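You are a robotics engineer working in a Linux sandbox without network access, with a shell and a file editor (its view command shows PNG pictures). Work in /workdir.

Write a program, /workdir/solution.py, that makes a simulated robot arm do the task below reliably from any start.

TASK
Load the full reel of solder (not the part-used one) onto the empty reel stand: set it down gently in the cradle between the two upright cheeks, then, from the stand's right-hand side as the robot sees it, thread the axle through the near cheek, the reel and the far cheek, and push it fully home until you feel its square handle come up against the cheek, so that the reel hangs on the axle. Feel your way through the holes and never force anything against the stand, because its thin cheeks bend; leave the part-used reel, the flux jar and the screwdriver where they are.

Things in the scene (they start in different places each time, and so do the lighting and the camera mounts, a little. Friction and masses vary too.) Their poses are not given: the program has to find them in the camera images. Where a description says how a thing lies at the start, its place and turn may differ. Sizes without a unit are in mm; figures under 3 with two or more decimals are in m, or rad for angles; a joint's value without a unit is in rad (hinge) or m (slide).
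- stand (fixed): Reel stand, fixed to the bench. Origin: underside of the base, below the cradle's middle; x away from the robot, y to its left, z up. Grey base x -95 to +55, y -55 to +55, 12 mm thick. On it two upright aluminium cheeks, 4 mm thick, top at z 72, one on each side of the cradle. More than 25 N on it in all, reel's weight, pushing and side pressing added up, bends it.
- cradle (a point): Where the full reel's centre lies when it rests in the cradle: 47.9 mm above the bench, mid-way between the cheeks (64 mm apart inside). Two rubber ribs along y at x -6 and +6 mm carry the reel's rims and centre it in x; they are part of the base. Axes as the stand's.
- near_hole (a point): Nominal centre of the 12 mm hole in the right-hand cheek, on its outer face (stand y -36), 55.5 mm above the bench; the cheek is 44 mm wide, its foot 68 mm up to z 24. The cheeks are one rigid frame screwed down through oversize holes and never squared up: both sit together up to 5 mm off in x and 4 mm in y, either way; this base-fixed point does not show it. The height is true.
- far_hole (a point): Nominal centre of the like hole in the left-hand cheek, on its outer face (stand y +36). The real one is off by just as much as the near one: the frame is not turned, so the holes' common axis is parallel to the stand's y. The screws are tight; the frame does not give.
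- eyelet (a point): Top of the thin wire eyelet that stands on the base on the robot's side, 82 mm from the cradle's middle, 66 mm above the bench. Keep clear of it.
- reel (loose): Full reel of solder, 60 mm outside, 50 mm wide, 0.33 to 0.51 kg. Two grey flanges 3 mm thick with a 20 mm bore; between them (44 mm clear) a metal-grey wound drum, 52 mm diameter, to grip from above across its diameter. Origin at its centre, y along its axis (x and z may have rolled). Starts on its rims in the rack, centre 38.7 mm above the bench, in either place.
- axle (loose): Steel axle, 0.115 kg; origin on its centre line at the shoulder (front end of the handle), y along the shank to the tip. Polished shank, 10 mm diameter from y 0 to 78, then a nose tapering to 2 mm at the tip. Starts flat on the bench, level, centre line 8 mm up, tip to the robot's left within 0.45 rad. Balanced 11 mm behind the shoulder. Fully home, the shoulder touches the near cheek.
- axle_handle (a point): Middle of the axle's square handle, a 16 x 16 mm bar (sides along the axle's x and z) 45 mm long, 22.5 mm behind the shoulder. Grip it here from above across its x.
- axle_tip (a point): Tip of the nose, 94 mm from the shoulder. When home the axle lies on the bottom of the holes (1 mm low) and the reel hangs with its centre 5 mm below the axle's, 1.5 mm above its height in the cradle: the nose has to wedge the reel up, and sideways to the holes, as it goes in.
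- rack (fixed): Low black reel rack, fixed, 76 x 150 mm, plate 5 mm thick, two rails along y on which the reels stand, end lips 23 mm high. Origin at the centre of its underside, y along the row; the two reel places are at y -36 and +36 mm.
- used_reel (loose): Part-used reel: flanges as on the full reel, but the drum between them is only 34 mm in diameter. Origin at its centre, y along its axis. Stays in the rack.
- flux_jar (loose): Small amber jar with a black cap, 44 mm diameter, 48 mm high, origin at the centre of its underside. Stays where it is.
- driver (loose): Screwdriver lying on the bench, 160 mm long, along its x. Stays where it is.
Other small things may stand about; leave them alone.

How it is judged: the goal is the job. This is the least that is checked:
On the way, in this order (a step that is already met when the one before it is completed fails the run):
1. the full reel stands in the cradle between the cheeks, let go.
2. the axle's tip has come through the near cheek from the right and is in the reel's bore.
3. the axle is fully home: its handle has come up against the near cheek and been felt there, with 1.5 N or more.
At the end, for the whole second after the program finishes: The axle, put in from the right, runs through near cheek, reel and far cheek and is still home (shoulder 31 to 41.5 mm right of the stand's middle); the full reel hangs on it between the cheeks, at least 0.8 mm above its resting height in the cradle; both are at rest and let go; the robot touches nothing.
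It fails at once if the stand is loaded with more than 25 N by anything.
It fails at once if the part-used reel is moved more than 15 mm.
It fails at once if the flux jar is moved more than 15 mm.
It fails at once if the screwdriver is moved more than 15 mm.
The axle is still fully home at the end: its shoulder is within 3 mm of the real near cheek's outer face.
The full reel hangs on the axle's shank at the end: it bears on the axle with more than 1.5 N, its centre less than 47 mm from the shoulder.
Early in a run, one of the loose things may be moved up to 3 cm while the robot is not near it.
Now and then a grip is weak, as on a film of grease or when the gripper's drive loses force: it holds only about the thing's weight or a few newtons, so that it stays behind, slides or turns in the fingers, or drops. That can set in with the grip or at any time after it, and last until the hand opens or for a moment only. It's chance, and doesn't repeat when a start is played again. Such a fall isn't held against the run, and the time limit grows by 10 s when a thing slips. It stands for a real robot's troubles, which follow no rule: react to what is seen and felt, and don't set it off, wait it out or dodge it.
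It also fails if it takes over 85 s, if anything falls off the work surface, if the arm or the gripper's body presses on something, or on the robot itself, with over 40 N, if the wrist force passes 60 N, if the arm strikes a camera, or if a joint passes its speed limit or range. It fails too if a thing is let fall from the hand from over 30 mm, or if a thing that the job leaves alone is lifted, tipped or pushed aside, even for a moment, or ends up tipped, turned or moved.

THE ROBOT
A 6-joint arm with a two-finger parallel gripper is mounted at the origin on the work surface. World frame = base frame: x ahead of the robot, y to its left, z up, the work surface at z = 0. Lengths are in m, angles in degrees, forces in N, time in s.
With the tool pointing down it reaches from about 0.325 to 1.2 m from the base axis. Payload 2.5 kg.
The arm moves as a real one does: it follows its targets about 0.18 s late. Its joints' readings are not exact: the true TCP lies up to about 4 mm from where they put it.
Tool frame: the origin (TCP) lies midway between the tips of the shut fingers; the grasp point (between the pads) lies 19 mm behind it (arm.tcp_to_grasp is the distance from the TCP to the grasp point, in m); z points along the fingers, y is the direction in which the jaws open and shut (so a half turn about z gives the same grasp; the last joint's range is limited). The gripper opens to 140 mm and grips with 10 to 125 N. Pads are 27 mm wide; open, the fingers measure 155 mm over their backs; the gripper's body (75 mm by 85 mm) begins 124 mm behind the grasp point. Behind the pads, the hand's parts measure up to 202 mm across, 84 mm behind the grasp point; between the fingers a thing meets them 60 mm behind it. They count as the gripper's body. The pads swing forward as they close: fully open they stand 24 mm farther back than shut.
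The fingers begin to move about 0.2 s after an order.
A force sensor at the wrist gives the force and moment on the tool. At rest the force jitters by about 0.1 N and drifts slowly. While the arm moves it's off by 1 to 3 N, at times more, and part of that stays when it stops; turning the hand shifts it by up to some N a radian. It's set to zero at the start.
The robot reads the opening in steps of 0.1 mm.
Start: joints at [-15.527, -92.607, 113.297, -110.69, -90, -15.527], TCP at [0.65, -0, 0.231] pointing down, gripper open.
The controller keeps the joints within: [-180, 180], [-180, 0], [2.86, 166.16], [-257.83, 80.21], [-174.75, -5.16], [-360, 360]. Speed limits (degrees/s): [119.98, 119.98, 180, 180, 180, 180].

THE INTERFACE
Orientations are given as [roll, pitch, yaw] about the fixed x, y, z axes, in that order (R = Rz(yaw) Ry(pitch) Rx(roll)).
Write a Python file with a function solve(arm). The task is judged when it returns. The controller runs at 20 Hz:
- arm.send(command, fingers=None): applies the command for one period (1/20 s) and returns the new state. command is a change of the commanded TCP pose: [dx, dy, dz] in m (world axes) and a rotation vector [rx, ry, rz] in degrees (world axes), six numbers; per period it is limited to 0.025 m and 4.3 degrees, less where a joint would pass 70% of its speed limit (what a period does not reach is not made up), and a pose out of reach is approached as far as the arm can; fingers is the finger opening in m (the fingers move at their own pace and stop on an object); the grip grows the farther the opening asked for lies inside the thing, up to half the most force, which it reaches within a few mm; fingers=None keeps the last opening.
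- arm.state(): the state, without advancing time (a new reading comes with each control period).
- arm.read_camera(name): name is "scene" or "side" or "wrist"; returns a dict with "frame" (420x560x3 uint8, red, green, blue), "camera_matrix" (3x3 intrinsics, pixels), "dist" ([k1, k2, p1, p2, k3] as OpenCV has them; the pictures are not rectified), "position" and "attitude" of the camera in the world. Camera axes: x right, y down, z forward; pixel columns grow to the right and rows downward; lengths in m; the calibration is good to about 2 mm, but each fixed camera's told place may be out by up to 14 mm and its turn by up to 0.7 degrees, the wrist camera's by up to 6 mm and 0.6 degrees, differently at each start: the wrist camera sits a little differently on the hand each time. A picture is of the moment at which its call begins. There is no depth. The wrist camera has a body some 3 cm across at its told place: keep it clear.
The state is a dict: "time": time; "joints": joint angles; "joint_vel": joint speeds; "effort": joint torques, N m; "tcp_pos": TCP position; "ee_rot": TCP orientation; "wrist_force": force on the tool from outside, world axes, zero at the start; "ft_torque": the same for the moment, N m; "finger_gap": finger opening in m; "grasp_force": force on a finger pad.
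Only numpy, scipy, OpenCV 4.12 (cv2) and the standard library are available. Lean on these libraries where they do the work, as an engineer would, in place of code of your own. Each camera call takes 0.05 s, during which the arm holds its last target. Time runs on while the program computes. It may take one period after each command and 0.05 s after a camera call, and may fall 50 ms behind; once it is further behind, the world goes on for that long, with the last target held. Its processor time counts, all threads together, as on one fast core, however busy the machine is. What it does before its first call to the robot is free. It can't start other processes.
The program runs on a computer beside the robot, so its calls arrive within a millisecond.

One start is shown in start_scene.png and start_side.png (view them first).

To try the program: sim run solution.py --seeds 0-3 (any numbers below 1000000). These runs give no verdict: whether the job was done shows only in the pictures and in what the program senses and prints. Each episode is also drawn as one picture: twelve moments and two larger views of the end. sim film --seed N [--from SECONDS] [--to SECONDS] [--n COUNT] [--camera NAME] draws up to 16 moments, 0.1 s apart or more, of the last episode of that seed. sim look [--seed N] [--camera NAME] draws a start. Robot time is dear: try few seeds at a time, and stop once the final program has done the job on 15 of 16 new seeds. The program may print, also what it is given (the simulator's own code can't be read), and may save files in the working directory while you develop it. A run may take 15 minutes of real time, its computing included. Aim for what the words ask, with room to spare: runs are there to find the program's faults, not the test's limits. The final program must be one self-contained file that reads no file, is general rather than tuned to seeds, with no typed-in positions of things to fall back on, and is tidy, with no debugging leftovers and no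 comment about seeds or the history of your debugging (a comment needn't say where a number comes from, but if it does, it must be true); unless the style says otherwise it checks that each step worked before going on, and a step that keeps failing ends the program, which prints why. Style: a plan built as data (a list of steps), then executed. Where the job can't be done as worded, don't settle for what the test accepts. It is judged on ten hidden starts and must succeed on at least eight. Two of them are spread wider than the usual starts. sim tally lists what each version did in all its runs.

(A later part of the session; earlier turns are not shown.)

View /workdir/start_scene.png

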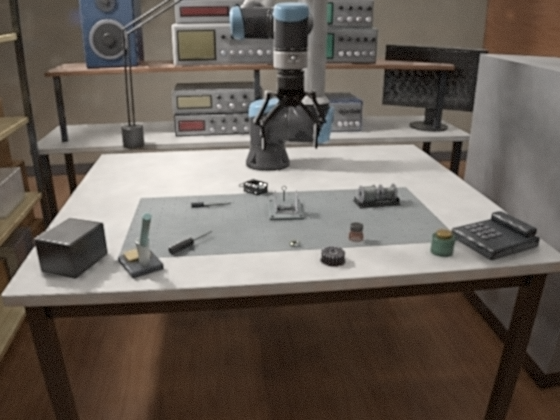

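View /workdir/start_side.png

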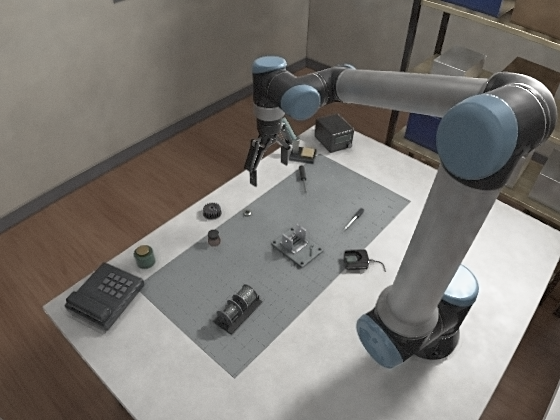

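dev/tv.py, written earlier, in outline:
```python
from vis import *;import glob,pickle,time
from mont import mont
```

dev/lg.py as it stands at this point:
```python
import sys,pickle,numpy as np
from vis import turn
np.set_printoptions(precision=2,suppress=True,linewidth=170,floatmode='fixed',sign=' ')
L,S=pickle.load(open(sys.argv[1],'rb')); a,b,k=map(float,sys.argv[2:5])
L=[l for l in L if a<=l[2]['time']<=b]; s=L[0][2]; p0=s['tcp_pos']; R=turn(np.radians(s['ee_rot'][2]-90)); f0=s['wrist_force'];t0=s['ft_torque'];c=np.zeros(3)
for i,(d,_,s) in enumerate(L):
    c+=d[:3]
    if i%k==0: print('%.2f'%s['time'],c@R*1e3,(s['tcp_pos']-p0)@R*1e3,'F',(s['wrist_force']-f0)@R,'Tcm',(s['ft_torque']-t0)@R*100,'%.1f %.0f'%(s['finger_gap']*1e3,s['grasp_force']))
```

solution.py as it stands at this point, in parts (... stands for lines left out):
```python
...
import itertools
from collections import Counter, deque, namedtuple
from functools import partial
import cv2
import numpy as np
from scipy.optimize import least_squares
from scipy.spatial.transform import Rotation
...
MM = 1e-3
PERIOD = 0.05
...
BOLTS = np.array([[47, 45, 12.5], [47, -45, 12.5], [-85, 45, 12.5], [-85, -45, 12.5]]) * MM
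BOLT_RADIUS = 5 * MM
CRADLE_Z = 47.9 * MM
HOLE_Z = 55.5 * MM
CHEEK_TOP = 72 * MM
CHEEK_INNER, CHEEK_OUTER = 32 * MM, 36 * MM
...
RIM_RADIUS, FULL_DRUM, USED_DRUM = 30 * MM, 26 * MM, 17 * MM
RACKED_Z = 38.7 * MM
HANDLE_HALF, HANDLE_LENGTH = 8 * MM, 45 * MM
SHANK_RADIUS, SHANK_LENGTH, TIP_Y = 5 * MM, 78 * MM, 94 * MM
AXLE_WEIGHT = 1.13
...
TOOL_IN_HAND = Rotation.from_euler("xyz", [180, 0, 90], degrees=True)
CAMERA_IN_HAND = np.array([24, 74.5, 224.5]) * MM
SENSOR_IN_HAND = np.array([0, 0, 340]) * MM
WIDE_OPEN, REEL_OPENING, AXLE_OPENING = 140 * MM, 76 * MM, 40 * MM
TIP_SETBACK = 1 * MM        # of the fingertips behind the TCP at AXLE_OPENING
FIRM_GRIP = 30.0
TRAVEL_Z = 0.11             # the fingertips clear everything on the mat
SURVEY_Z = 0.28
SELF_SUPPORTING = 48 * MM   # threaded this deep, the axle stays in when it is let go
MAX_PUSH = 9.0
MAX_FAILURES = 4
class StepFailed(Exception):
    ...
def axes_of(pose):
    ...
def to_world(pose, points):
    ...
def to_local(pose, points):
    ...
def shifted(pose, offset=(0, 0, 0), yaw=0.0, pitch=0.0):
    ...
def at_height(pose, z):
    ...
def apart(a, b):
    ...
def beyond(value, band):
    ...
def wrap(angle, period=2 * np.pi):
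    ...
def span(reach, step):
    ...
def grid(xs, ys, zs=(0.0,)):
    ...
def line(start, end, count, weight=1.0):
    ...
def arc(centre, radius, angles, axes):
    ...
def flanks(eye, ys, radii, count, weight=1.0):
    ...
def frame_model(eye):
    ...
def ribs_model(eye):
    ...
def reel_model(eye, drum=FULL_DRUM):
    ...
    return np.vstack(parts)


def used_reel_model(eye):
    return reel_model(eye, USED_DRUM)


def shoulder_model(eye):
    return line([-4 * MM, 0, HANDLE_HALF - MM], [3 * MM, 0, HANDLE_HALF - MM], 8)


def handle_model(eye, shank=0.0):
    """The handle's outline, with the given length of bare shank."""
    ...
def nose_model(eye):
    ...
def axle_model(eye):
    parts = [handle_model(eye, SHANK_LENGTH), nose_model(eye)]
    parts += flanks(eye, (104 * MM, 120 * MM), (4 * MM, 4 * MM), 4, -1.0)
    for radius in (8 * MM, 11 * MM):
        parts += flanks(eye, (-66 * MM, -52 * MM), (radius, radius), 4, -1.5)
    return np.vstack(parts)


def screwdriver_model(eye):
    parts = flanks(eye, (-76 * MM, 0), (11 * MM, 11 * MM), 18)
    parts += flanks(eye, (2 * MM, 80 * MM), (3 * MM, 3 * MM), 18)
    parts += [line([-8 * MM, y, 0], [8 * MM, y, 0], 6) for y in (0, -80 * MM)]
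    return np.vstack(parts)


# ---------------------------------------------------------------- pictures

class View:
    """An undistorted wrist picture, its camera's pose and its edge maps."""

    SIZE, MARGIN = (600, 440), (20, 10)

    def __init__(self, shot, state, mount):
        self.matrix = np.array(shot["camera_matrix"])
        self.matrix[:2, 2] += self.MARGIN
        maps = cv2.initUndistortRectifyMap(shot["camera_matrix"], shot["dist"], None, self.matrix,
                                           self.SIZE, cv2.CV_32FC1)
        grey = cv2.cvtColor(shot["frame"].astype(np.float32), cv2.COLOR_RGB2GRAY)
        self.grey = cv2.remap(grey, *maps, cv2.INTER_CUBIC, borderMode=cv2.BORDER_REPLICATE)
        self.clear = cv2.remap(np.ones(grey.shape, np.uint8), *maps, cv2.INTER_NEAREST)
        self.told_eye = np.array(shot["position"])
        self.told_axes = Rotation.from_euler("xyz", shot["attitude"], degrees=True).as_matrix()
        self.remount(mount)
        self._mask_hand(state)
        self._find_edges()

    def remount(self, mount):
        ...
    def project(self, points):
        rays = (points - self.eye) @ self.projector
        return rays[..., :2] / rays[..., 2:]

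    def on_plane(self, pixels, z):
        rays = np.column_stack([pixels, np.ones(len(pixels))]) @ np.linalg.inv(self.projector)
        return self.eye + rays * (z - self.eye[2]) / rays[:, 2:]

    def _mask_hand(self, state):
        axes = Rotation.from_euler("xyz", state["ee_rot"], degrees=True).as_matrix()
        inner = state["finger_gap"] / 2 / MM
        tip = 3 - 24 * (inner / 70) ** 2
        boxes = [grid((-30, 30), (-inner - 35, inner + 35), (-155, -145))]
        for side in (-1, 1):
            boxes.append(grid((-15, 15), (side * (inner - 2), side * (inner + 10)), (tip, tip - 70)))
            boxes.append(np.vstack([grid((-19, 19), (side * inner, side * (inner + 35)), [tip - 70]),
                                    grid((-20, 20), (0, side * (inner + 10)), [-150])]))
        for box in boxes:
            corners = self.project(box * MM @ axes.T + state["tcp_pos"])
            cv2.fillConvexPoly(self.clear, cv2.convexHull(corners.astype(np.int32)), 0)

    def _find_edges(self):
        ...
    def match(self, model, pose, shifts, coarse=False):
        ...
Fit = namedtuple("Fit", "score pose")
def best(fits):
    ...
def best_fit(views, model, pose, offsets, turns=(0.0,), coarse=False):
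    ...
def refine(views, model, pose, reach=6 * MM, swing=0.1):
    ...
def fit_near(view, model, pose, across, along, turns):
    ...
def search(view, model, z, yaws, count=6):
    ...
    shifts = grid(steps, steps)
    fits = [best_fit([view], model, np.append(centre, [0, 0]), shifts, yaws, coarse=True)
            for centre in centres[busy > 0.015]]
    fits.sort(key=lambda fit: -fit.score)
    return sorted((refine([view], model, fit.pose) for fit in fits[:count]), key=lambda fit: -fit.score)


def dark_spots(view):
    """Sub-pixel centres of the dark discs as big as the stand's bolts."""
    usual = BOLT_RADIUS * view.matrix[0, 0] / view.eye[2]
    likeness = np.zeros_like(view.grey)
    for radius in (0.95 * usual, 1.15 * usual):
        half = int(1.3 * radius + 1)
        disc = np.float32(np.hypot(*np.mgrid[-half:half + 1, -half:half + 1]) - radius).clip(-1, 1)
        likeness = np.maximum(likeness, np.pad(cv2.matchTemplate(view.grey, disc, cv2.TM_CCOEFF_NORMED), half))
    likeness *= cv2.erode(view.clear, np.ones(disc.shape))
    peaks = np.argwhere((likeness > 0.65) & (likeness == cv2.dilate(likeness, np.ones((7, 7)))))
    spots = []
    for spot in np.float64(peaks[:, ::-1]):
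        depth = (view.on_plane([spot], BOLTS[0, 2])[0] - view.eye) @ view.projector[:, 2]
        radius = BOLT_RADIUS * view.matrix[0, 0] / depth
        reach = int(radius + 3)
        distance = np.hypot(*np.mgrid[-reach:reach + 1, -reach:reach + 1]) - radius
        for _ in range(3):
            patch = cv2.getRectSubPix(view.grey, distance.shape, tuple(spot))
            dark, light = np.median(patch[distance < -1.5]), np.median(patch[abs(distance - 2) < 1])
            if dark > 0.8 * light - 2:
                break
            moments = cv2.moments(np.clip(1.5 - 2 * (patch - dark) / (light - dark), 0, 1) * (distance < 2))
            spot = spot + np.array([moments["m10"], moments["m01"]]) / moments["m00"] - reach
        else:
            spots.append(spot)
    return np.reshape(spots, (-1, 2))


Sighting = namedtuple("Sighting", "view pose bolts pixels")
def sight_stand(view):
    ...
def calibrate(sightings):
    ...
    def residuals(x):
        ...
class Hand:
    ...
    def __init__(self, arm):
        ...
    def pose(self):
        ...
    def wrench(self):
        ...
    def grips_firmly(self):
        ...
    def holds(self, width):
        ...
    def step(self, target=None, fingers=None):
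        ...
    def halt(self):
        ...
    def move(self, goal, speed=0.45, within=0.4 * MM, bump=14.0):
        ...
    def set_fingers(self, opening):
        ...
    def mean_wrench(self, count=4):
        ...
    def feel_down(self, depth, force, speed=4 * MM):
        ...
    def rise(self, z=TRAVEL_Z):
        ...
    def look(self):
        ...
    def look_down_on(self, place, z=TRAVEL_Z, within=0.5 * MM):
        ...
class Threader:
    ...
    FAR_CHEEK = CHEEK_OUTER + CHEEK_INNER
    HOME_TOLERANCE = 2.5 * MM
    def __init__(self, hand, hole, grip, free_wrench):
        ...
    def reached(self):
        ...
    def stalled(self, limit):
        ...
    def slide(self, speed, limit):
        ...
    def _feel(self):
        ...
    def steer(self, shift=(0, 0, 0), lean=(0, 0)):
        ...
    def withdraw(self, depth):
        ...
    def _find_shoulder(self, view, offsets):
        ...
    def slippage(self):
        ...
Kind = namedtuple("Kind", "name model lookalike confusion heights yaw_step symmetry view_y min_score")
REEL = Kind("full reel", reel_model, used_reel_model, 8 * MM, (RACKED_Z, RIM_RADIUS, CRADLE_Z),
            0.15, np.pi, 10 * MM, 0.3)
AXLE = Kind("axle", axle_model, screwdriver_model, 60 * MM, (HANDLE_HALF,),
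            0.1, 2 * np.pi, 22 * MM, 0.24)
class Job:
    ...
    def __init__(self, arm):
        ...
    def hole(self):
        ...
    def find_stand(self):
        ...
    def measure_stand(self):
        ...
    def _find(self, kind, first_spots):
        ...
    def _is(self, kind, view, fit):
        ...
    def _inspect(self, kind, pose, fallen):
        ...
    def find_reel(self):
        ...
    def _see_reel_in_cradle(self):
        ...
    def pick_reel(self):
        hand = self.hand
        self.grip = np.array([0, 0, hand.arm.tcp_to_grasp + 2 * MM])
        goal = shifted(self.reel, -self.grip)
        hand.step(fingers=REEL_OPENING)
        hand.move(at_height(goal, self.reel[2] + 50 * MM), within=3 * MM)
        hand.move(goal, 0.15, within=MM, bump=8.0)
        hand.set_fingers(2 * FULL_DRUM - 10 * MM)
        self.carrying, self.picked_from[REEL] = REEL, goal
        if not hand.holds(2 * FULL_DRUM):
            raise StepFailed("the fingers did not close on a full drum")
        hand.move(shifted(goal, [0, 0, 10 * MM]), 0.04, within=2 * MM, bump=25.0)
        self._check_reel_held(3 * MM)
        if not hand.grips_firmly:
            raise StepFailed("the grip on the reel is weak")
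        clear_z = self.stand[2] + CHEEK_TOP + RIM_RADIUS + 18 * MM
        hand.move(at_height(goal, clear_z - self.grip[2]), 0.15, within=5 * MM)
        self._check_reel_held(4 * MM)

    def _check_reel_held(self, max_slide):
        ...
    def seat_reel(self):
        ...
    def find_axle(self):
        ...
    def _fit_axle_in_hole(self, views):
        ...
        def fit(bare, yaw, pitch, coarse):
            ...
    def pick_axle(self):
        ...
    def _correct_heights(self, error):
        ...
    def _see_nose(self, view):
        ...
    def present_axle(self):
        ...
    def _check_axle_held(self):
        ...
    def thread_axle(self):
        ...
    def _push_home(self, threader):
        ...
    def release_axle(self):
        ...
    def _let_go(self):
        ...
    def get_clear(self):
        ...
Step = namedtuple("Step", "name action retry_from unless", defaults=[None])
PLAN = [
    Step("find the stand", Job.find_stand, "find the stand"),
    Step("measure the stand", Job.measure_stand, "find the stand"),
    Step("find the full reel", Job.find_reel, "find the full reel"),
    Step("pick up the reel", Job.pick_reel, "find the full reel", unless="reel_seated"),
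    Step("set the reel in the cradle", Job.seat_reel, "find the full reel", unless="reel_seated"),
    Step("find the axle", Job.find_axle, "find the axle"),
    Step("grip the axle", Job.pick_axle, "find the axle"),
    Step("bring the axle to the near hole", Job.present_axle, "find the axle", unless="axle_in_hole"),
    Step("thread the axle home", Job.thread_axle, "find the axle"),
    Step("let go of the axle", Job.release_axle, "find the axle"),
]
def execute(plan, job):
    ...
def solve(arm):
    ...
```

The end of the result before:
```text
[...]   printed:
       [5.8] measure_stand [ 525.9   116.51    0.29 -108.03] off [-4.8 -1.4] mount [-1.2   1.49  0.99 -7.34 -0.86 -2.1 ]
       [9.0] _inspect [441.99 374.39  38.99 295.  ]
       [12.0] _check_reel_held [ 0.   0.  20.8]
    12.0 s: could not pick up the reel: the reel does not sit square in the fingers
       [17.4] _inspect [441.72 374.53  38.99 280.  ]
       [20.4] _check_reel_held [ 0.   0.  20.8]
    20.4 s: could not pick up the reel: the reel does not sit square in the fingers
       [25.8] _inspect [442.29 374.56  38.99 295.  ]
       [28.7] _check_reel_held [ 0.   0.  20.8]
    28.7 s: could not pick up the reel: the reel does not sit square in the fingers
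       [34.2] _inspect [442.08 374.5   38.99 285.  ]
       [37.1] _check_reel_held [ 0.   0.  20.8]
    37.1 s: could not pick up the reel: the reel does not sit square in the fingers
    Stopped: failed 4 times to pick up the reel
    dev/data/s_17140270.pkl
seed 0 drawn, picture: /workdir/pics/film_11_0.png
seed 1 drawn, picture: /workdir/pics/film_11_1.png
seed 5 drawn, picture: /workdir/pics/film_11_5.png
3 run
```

```bash
cd /workdir/dev; sed -i '1s/.*/import sys;sys.path.insert(0,"\/workdir");sys.dont_write_bytecode=True\nfrom solution import *;import glob,pickle,time/' tv.py; cat >> tv.py <<'E'
def hpose(s):
    return np.append(s['tcp_pos'],(Rotation.from_euler('xyz',s['ee_rot'],degrees=True)*TOOL_IN_HAND.inv()).as_euler('ZXY')[:2])
E
sed -i 's/^L,S=pickle.load(open(sys.argv\[1\],.rb.))/L=pickle.load(open(sys.argv[1],"rb"))[0]/' lg.py
python3 - <<'E'
from tv import *
ims=[]
for f in sorted(glob.glob('data/s_*')):
    S=[c for c in pickle.load(open(f,'rb'))[1] if c['by'][0]=='_check_reel_held']; c=S[0]
    v=View(c,c['state'],c['mount']); h=hpose(c['state']); p=shifted(h,[0,0,.0208])
    fit=best_fit([v],reel_model,p,grid(span(MM, MM), span(9 * MM, 0.5 * MM), np.arange(-22, 10) * MM)); print(fit.score,to_local(h,fit.pose[:3]))
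    ims.append(draw(v,[(reel_model,p)],600,3))
mont(ims,3,'z5.png')
E
python3 lg.py data/s_17140270.pkl 10.4 14 2
```

View /workdir/dev/z5.png

```text
0.19117199 [-0.001  -0.003   0.0068]
0.14998938 [ 0.001  -0.0025  0.0088]
0.1538364 [-0.001  -0.006   0.0008]
10.42 [ 0.00  0.00 -6.40] [ 0.00  0.00  0.00] F [ 0.00  0.00  0.00] Tcm [ 0.00  0.00  0.00] 76.0 0
10.52 [  0.00   0.00 -17.73] [ -0.04  -0.00 -12.31] F [-1.04  0.10 -0.27] Tcm [ 0.44  1.16 -0.61] 76.0 0
10.62 [  0.00   0.00 -25.75] [ -0.13  -0.02 -24.12] F [-0.02 -0.13 -0.82] Tcm [-1.41  1.24  1.48] 76.0 0
10.72 [  0.00   0.00 -28.80] [ -0.28  -0.04 -33.80] F [ 0.02 -0.57 -0.87] Tcm [-4.12 -0.22  1.82] 76.0 0
10.82 [  0.00   0.00 -28.80] [ -0.42  -0.06 -39.83] F [-0.19 -0.14 -0.80] Tcm [-0.71  0.58  1.57] 76.0 0
10.92 [  0.00   0.00 -28.80] [ -0.41  -0.05 -42.47] F [-0.43 -0.35 -0.07] Tcm [-1.99  0.77  0.46] 76.0 0
11.02 [  0.00   0.00 -28.80] [ -0.34  -0.04 -43.42] F [-0.59 -0.46 -0.26] Tcm [-0.56  0.37  0.58] 76.0 0
11.12 [  0.00   0.00 -28.80] [ -0.31  -0.03 -43.76] F [-0.09 -0.67  0.14] Tcm [-1.38 -0.33  1.19] 76.0 0
11.22 [  0.00   0.00 -28.80] [ -0.28  -0.02 -43.86] F [-0.19 -0.51 -0.31] Tcm [-1.36 -0.51  1.59] 66.1 0
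11.32 [  0.00   0.00 -28.80] [  0.09   0.02 -43.56] F [-2.52  0.03  6.78] Tcm [ 15.86  95.49   1.41] 49.1 62
11.42 [  0.00   0.00 -28.80] [  0.15   0.07 -43.51] F [-1.69  0.19  7.54] Tcm [ 16.91  56.30   0.28] 49.1 62
11.52 [  0.00   0.00 -27.54] [  0.15   0.08 -43.47] F [-0.85  0.31  5.06] Tcm [ 22.08  18.28   0.62] 49.1 62
11.62 [  0.00   0.00 -24.63] [ -0.33  -0.02 -43.14] F [ 0.13 -0.35 -3.63] Tcm [-1.34 -0.34  1.07] 49.1 62
11.72 [  0.00   0.00 -21.39] [ -0.62  -0.07 -41.52] F [-0.58 -0.58 -3.45] Tcm [-1.23 -1.00  0.70] 49.1 62
11.82 [  0.00   0.00 -19.14] [ -0.59  -0.06 -38.88] F [-0.85 -0.68 -3.57] Tcm [-0.21  1.50 -0.01] 49.1 62
11.92 [  0.00   0.00 -18.80] [ -0.53  -0.05 -36.42] F [-0.43 -0.93 -3.40] Tcm [ 0.10 -1.27  0.82] 49.1 62
12.07 [  0.00   0.00 -18.80] [ -0.51  -0.05 -34.66] F [-0.17 -0.57 -3.64] Tcm [-0.77 -2.20  1.56] 49.1 62
12.17 [  0.00   0.00 -18.80] [ -0.54  -0.05 -34.34] F [-0.12 -0.61 -3.64] Tcm [-0.80 -2.12  0.79] 49.1 62
12.27 [  0.00   0.00 -18.80] [ -0.56  -0.05 -34.22] F [-0.09 -0.43 -3.41] Tcm [ 0.69 -1.15  2.29] 49.1 62
12.37 [  0.00   0.00 -19.55] [ -0.56  -0.05 -34.18] F [-0.15 -0.63 -3.56] Tcm [-0.61 -1.23  0.51] 49.1 62
12.47 [  0.00   0.00 -21.05] [ -0.54  -0.05 -34.57] F [ 0.17 -0.35 -3.69] Tcm [-0.49 -2.10  1.94] 49.1 62
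12.57 [  0.00   0.00 -22.55] [ -0.55  -0.05 -35.58] F [-0.38 -0.46 -3.52] Tcm [-0.38 -0.21  1.18] 49.1 62
12.67 [  0.00   0.00 -24.05] [ -0.56  -0.05 -36.90] F [-0.68 -0.97 -3.43] Tcm [-1.65 -0.68  2.03] 49.1 62
12.77 [  0.00   0.00 -25.55] [ -0.58  -0.06 -38.36] F [-0.52 -0.60 -3.06] Tcm [-0.23  0.29 -0.52] 49.1 62
12.87 [  0.00   0.00 -27.05] [ -0.56  -0.06 -39.82] F [-0.12 -0.34 -3.32] Tcm [-0.29  0.98  1.46] 49.1 62
12.97 [  0.00   0.00 -28.55] [ -0.58  -0.05 -41.32] F [-0.37 -0.61 -3.50] Tcm [-1.02 -1.55  2.80] 49.1 62
13.07 [  0.00   0.00 -29.30] [ -0.57  -0.06 -42.80] F [-0.30 -0.58 -3.50] Tcm [-1.67  0.05  0.95] 49.1 62
13.17 [  0.00   0.00 -29.30] [ -0.44  -0.04 -43.70] F [-7.41 -1.47 12.13] Tcm [-38.48 247.77   0.71] 49.1 64
13.27 [  0.00   0.00 -29.30] [ -0.34  -0.02 -44.08] F [-0.44 -0.48 -0.38] Tcm [-1.28 -1.60  1.79] 59.1 0
13.37 [  0.00   0.00 -29.30] [ -0.29  -0.03 -44.32] F [-0.01 -0.78 -0.40] Tcm [-1.91 -0.95  1.78] 75.9 0
13.47 [  0.00   0.00 -29.30] [ -0.28  -0.03 -44.39] F [-0.17 -1.01 -0.16] Tcm [-1.74 -1.23  1.26] 76.0 0
13.57 [  0.00   0.00 -24.18] [ -0.36  -0.04 -44.22] F [-0.48 -0.56 -0.42] Tcm [-2.34  0.27  2.16] 76.0 0
13.67 [  0.00   0.00 -11.00] [ -0.50  -0.07 -41.35] F [-0.58 -0.71 -1.52] Tcm [-1.17  0.10  1.00] 76.0 0
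13.77 [ 0.00  0.00  7.04] [ -0.51  -0.07 -32.92] F [-0.33 -0.64 -1.36] Tcm [ 0.23 -0.21  0.68] 76.0 0
13.87 [  0.00   0.00  26.68] [ -0.33  -0.06 -19.08] F [-0.81 -0.71 -0.56] Tcm [-1.47  0.51  0.04] 76.0 0
13.97 [  0.00   0.00  44.72] [-0.05 -0.01 -1.82] F [-0.00 -0.63  0.12] Tcm [-2.53  2.00  1.33] 76.0 0
```

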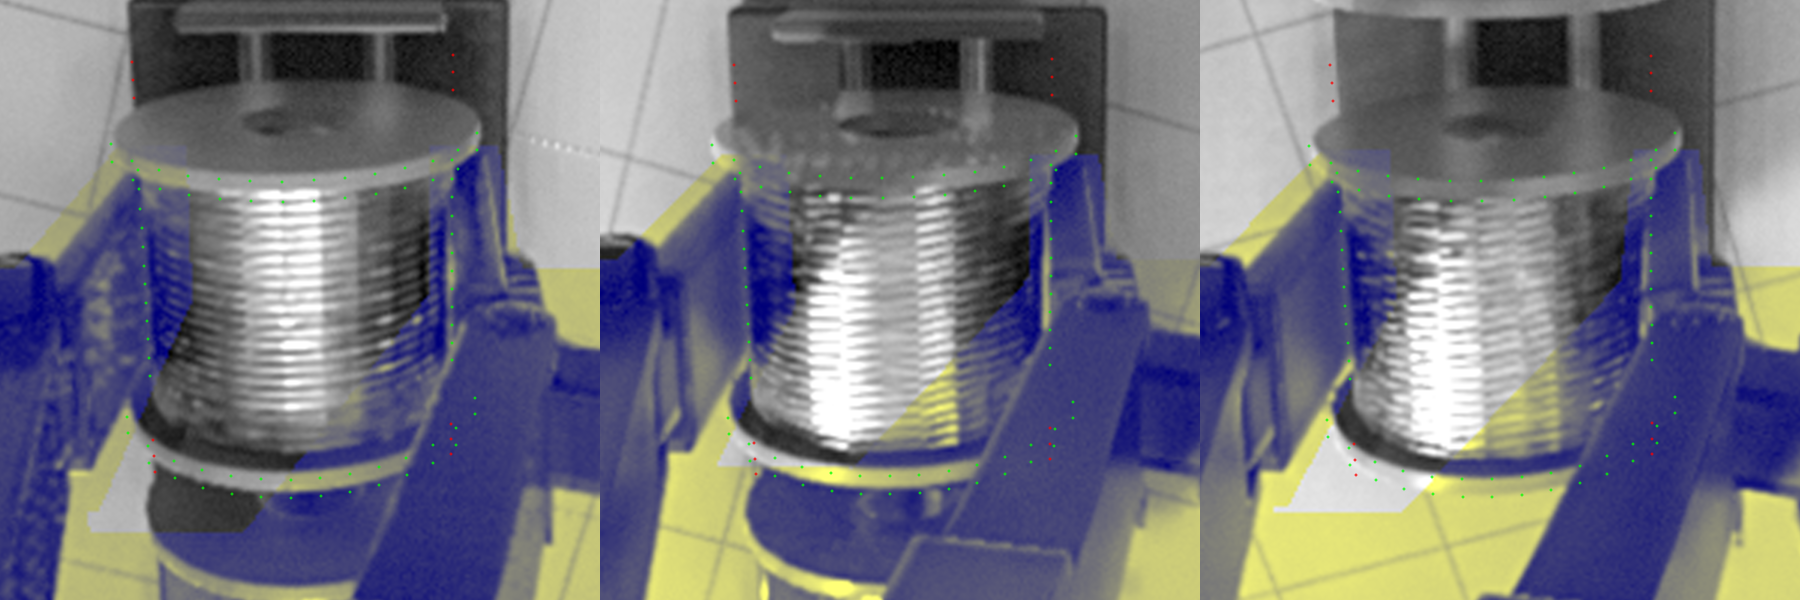

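```bash
cd /workdir/dev; cat > ed.py <<'E'
s=open('/workdir/solution.py').read()
def rep(a,b):
    global s
    assert s.count(a)==1,(a,s.count(a)); s=s.replace(a,b)
def between(a,b,new):
    global s
    assert s.count(a)==1,(a,s.count(a))
    i=s.index(a); j=s.index(b,i); s=s[:i]+new+s[j:]
def save(): open('/workdir/solution.py','w').write(s)
E
python3 - <<'E'
from ed import *
rep("        self._mask_hand(state)\n","        if state[\"finger_gap\"] > 2 * RIM_RADIUS:\n            self._mask_open_hand(state)\n")
rep("def _mask_hand","def _mask_open_hand")
rep("def shoulder_model",'''def held_reel_model(eye):
    """What the fingers leave in sight: one flange's face with its bore, and the other's top."""
    circle = np.arange(32) * np.pi / 16
    parts = [arc([0, 25 * MM, 0], RIM_RADIUS, circle, (0, 2)),
             arc([0, 25 * MM, 0], 10 * MM, circle[::3], (0, 2))]
    parts += [arc([0, y * MM, 0], RIM_RADIUS, np.linspace(0.9, 2.8, 9), (0, 2)) for y in (-25, -22, 22)]
    return np.vstack(parts)


def shoulder_model''')
save()
E
python3 - <<'E'
from tv import *
np.set_printoptions(precision=2)
C=[]
for f in sorted(glob.glob('data/s_*')):
    C+=[c for c in pickle.load(open(f,'rb'))[1] if c['by'][0]=='_check_reel_held'][:2]
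R={}
for f,m in (('data/r_16888573.pkl',[-0.0006,-0.0016,0.0039,-0.0018,0.0056,-0.0027]),('data/r_16888543.pkl',[-0.0005,0.0003,-0.0007,-0.0025,0.0031,0.0039])):
    S=[dict(c,mount=np.array(m)) for c in pickle.load(open(f,'rb'))[1]]; C+=S[5:7]; R[f]=S
for c in C:
    v=View(c,c['state'],c['mount']); h=hpose(c['state'])
    F=[best_fit([v],held_reel_model,shifted(h,[0,0,z*MM]),grid(span(MM, .5*MM), span(2 * MM, 0.25 * MM))) for z in range(-2,30,2)]
    b=best(F);print(np.array([f.score for f in F]),to_local(h,b.pose[:3])*1e3)
for S,st,dz in zip(R.values(),([0.5683,0.0382,0.0018,0.047,0],[0.6821,0.0105,-0.0003,-0.2056,0]),(.65,2.68)):
    st=np.array(st)
    for i in (2,7):
        v=View(S[i],S[i]['state'],S[i]['mount']); print('ribs',best_fit([v], ribs_model, st, grid(span(MM, 0.5 * MM), [0.0])).score,best_fit([v], reel_model, shifted(st, [0, 0, CRADLE_Z]),grid(span(2 * MM, 0.5 * MM), span(11 * MM, 0.5 * MM)), span(0.04, 0.02)).score)
    m=S[0]['mount'].copy(); m[:3]+=v.told_axes[2]*dz*MM
    g=hpose(S[11]['state'])
    for i in (8,9,10):
        v=View(S[i],S[i]['state'],m); f=fit_near(v,axle_model,at_height(shifted(g,[0,.0225,0]),st[2]+dz*MM+.008),.03,.03,span(.2,.05)); print('axle',f.score,to_local(g,f.pose[:3])*1e3,fit_near(v,screwdriver_model,f.pose,.01,.06,np.add.outer([0, np.pi], span(0.1, 0.05)).ravel()).score)
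    for c in S[11:21]:
        if c['state']['finger_gap']<.005: break
        v=View(c,c['state'],m); h=hpose(c['state']); p=shifted(h,[0,.0245,.0065])
        a=best_fit([v],shoulder_model,p,grid([0.],span(5*MM,.2*MM))); b=best_fit([v],nose_model,p,grid(span(2*MM,.25*MM),span(8*MM,.25*MM)))
        print('%.2f'%a.score,to_local(h,a.pose[:3])*1e3,'%.2f'%b.score,to_local(h,b.pose[:3])*1e3)
E
```

```text
[0.08 0.11 0.2  0.24 0.25 0.32 0.42 0.42 0.41 0.43 0.48 0.5  0.47 0.38 0.29 0.19] [ 1.   0.5 20. ]
[0.07 0.1  0.17 0.22 0.22 0.33 0.42 0.43 0.42 0.43 0.48 0.49 0.47 0.39 0.3  0.22] [ 0.5  0.5 20. ]
[0.09 0.19 0.23 0.26 0.25 0.31 0.33 0.34 0.32 0.35 0.39 0.4  0.37 0.3  0.24 0.2 ] [ 0.    0.75 20.  ]
[0.07 0.15 0.2  0.23 0.25 0.3  0.34 0.35 0.33 0.35 0.39 0.4  0.39 0.32 0.26 0.24] [-0.    0.75 20.  ]
[0.03 0.02 0.06 0.1  0.18 0.2  0.26 0.35 0.35 0.34 0.38 0.38 0.35 0.29 0.23 0.21] [ 1.    0.25 20.  ]
[0.04 0.03 0.07 0.11 0.2  0.23 0.27 0.35 0.35 0.34 0.38 0.39 0.35 0.3  0.23 0.21] [ 1.    0.25 20.  ]
[0.06 0.09 0.16 0.21 0.26 0.38 0.4  0.39 0.43 0.45 0.44 0.39 0.32 0.32 0.27 0.12] [-0.   -0.25 16.  ]
[0.08 0.12 0.18 0.23 0.28 0.36 0.36 0.35 0.4  0.43 0.42 0.38 0.31 0.32 0.27 0.14] [ 0.5  -0.25 16.  ]
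[0.07 0.08 0.16 0.22 0.28 0.35 0.36 0.34 0.35 0.38 0.37 0.32 0.25 0.23 0.21 0.14] [-0.5 -0.  16. ]
[0.09 0.12 0.21 0.26 0.29 0.36 0.38 0.37 0.4  0.44 0.42 0.38 0.32 0.29 0.27 0.18] [-0.5  -0.25 16.  ]
ribs 0.80804986 0.28929764
ribs 0.1146283 0.37168917
axle 0.40485132 [ 1.   21.7   6.22] 0.39188433
axle 0.43000007 [-0.2  24.7   6.22] 0.3341319
axle 0.38826743 [ 0.2  24.7   6.22] 0.32777613
0.77 [-0.  28.1  6.5] 0.46 [ 0.   25.75  6.5 ]
ribs 0.8014293 0.13515434
ribs 0.121005416 0.3281978
axle 0.380377 [ 3.99 24.3   6.19] 0.37338567
axle 0.32155138 [ 3.2  22.9   6.19] 0.32697403
axle 0.3109124 [ 3.2  23.5   6.19] 0.30150527
0.64 [-0.  26.9  6.5] 0.48 [-0.25 24.    6.5 ]
0.64 [-0.  26.9  6.5] 0.19 [-1.75 20.25  6.5 ]
0.64 [ 0.  26.9  6.5] 0.38 [ 0.   26.75  6.5 ]
0.66 [-0.  26.9  6.5] 0.58 [-0.  25.5  6.5]
0.66 [ 0.  26.9  6.5] -0.00 [-0.5 30.5  6.5]
0.66 [ 0.  26.9  6.5] 0.18 [ 0.5  19.25  6.5 ]
0.64 [-0.  26.9  6.5] 0.15 [ 2.   16.75  6.5 ]
0.81 [ 0.  24.7  6.5] 0.24 [ 0.   23.75  6.5 ]
0.80 [ 0.  23.7  6.5] 0.24 [-0.75 22.75  6.5 ]
0.03 [ 0.  29.5  6.5] 0.11 [ 1.75 16.5   6.5 ]
```

```bash
cd /workdir/dev; python3 - <<'E'
from ed import *
between("def screwdriver_model","# ---------------------------------------------------------------- pictures",'''def screwdriver_model(eye):
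    """The screwdriver's handle, which is longer and thicker than the axle's."""
    parts = flanks(eye, (-76 * MM, 0), (11 * MM, 11 * MM), 18)
    parts += [line([-9 * MM, y, 0], [9 * MM, y, 0], 8) for y in (0, -81 * MM)]
    return np.vstack(parts)


''')
rep("def dark_spots",'''def shank_pitch(view, axle):
    """The pitch of the held axle: that along which the shading runs straightest down its shank."""
    strip = grid(span(4.5 * MM, 0.5 * MM), np.arange(8, 75) * MM)
    pitches = np.arange(-0.5, 0.25, 0.01)
    straightness = []
    for pitch in pitches:
        pixels = view.project(to_world(shifted(axle, pitch=pitch), strip))
        shading = cv2.remap(view.grey, np.float32(pixels).reshape(67, -1, 2), None, cv2.INTER_CUBIC)
        shading -= shading.mean(axis=1, keepdims=True)
        straightness.append(np.linalg.norm(np.mean(shading / (shading.std(axis=1, keepdims=True) + 0.1), axis=0)))
    return pitches[np.argmax(straightness)]


def dark_spots''')
rep("line([-4 * MM, 0, HANDLE_HALF - MM], [3 * MM, 0, HANDLE_HALF - MM], 8)","line([-4 * MM, 0, 5.5 * MM], [3 * MM, 0, 5.5 * MM], 8)")
save()
E
cat > t2.py <<'E'
from tv import *
np.set_printoptions(precision=2)
T=np.add.outer([0, np.pi], span(0.1, 0.05)).ravel()
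def rep(v,z,tag):
    out=[];seen=[]
    for f in search(v,axle_model,z,span(.7,.1),8):
        if f.score<.22 or any(apart(f.pose,p)<.03 for p in seen): continue
        seen.append(f.pose); out.append('%.2f/%.2f@%.2f,%.2f'%(f.score,fit_near(v,screwdriver_model,f.pose,.01,.06,T).score,*f.pose[:2]))
    print(tag,out)
for f,m in (('data/r_16888573.pkl',[-0.0006,-0.0016,0.0039,-0.0018,0.0056,-0.0027]),('data/r_16888543.pkl',[-0.0005,0.0003,-0.0007,-0.0025,0.0031,0.0039])):
    S=pickle.load(open(f,'rb'))[1]; m=np.array(m)
    for i in (8,9): rep(View(S[i],S[i]['state'],m),.009,i)
    for c in S[11:15]:
        if c['state']['finger_gap']<.005: break
        t=time.time();print(np.degrees(shank_pitch(View(c,c['state'],m),shifted(hpose(c['state']),[0,.0265,.0065]))),time.time()-t)
for f in sorted(glob.glob('data/e*_*')):
    D=pickle.load(open(f,'rb'))[2:]
    for i in ((7,8) if 'e2' in f else (0,3,4)): rep(View(D[i],D[i]['state'],np.zeros(6)),.009,i)
E
OMP_NUM_THREADS=1 python3 t2.py
```

```text
8 ['0.41/0.25@0.57,-0.34', '0.37/0.61@0.79,-0.29', '0.33/0.53@0.79,-0.32', '0.23/0.25@0.58,-0.38', '0.22/0.35@0.81,-0.39']
9 ['0.43/0.29@0.57,-0.33']
-3.437746770784917 0.018221378326416016
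8 ['0.38/0.32@0.51,-0.38', '0.38/0.43@0.76,-0.33', '0.27/0.37@0.81,-0.39', '0.27/0.31@0.52,-0.43']
9 ['0.33/0.25@0.50,-0.38']
-4.5836623610465645 0.019467592239379883
-4.5836623610465645 0.018762588500976562
2.5444437451708134e-14 0.018243789672851562
-1.145915590261622 0.01813530921936035
7 ['0.45/0.32@0.48,-0.37', '0.31/0.31@0.49,-0.41', '0.28/0.26@0.78,-0.22', '0.24/0.30@0.82,-0.48']
8 ['0.42/0.29@0.49,-0.36', '0.26/0.29@0.79,-0.26']
7 ['0.40/0.31@0.51,-0.38', '0.38/0.46@0.75,-0.32', '0.26/0.30@0.52,-0.43', '0.25/0.30@0.81,-0.39']
8 ['0.40/0.25@0.51,-0.38', '0.38/0.41@0.75,-0.32', '0.29/0.38@0.78,-0.36']
7 ['0.42/0.28@0.57,-0.34', '0.36/0.55@0.78,-0.30', '0.28/0.37@0.81,-0.39', '0.24/0.31@0.79,-0.35']
8 ['0.37/0.27@0.57,-0.34', '0.28/0.30@0.77,-0.29', '0.23/0.25@0.78,-0.32']
0 ['0.26/0.34@0.64,0.12', '0.25/0.42@0.59,0.18', '0.23/0.39@0.74,-0.28']
3 ['0.48/0.29@0.48,-0.32', '0.22/0.26@0.50,-0.33']
4 ['0.34/0.32@0.48,-0.32', '0.27/0.30@0.48,-0.35']
0 ['0.28/0.31@0.76,-0.30', '0.26/0.51@0.54,-0.09', '0.23/0.51@0.55,-0.03', '0.22/0.39@0.60,-0.05']
3 ['0.45/0.35@0.49,-0.24', '0.27/0.37@0.60,-0.05', '0.24/0.34@0.56,-0.01', '0.24/0.25@0.53,-0.04']
4 ['0.42/0.32@0.49,-0.24']
0 ['0.41/0.37@0.57,-0.25', '0.37/0.64@0.80,-0.25']
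3 ['0.49/0.33@0.57,-0.27', '0.25/0.46@0.56,-0.02']
4 ['0.44/0.31@0.57,-0.27', '0.26/0.32@0.59,-0.31']
```

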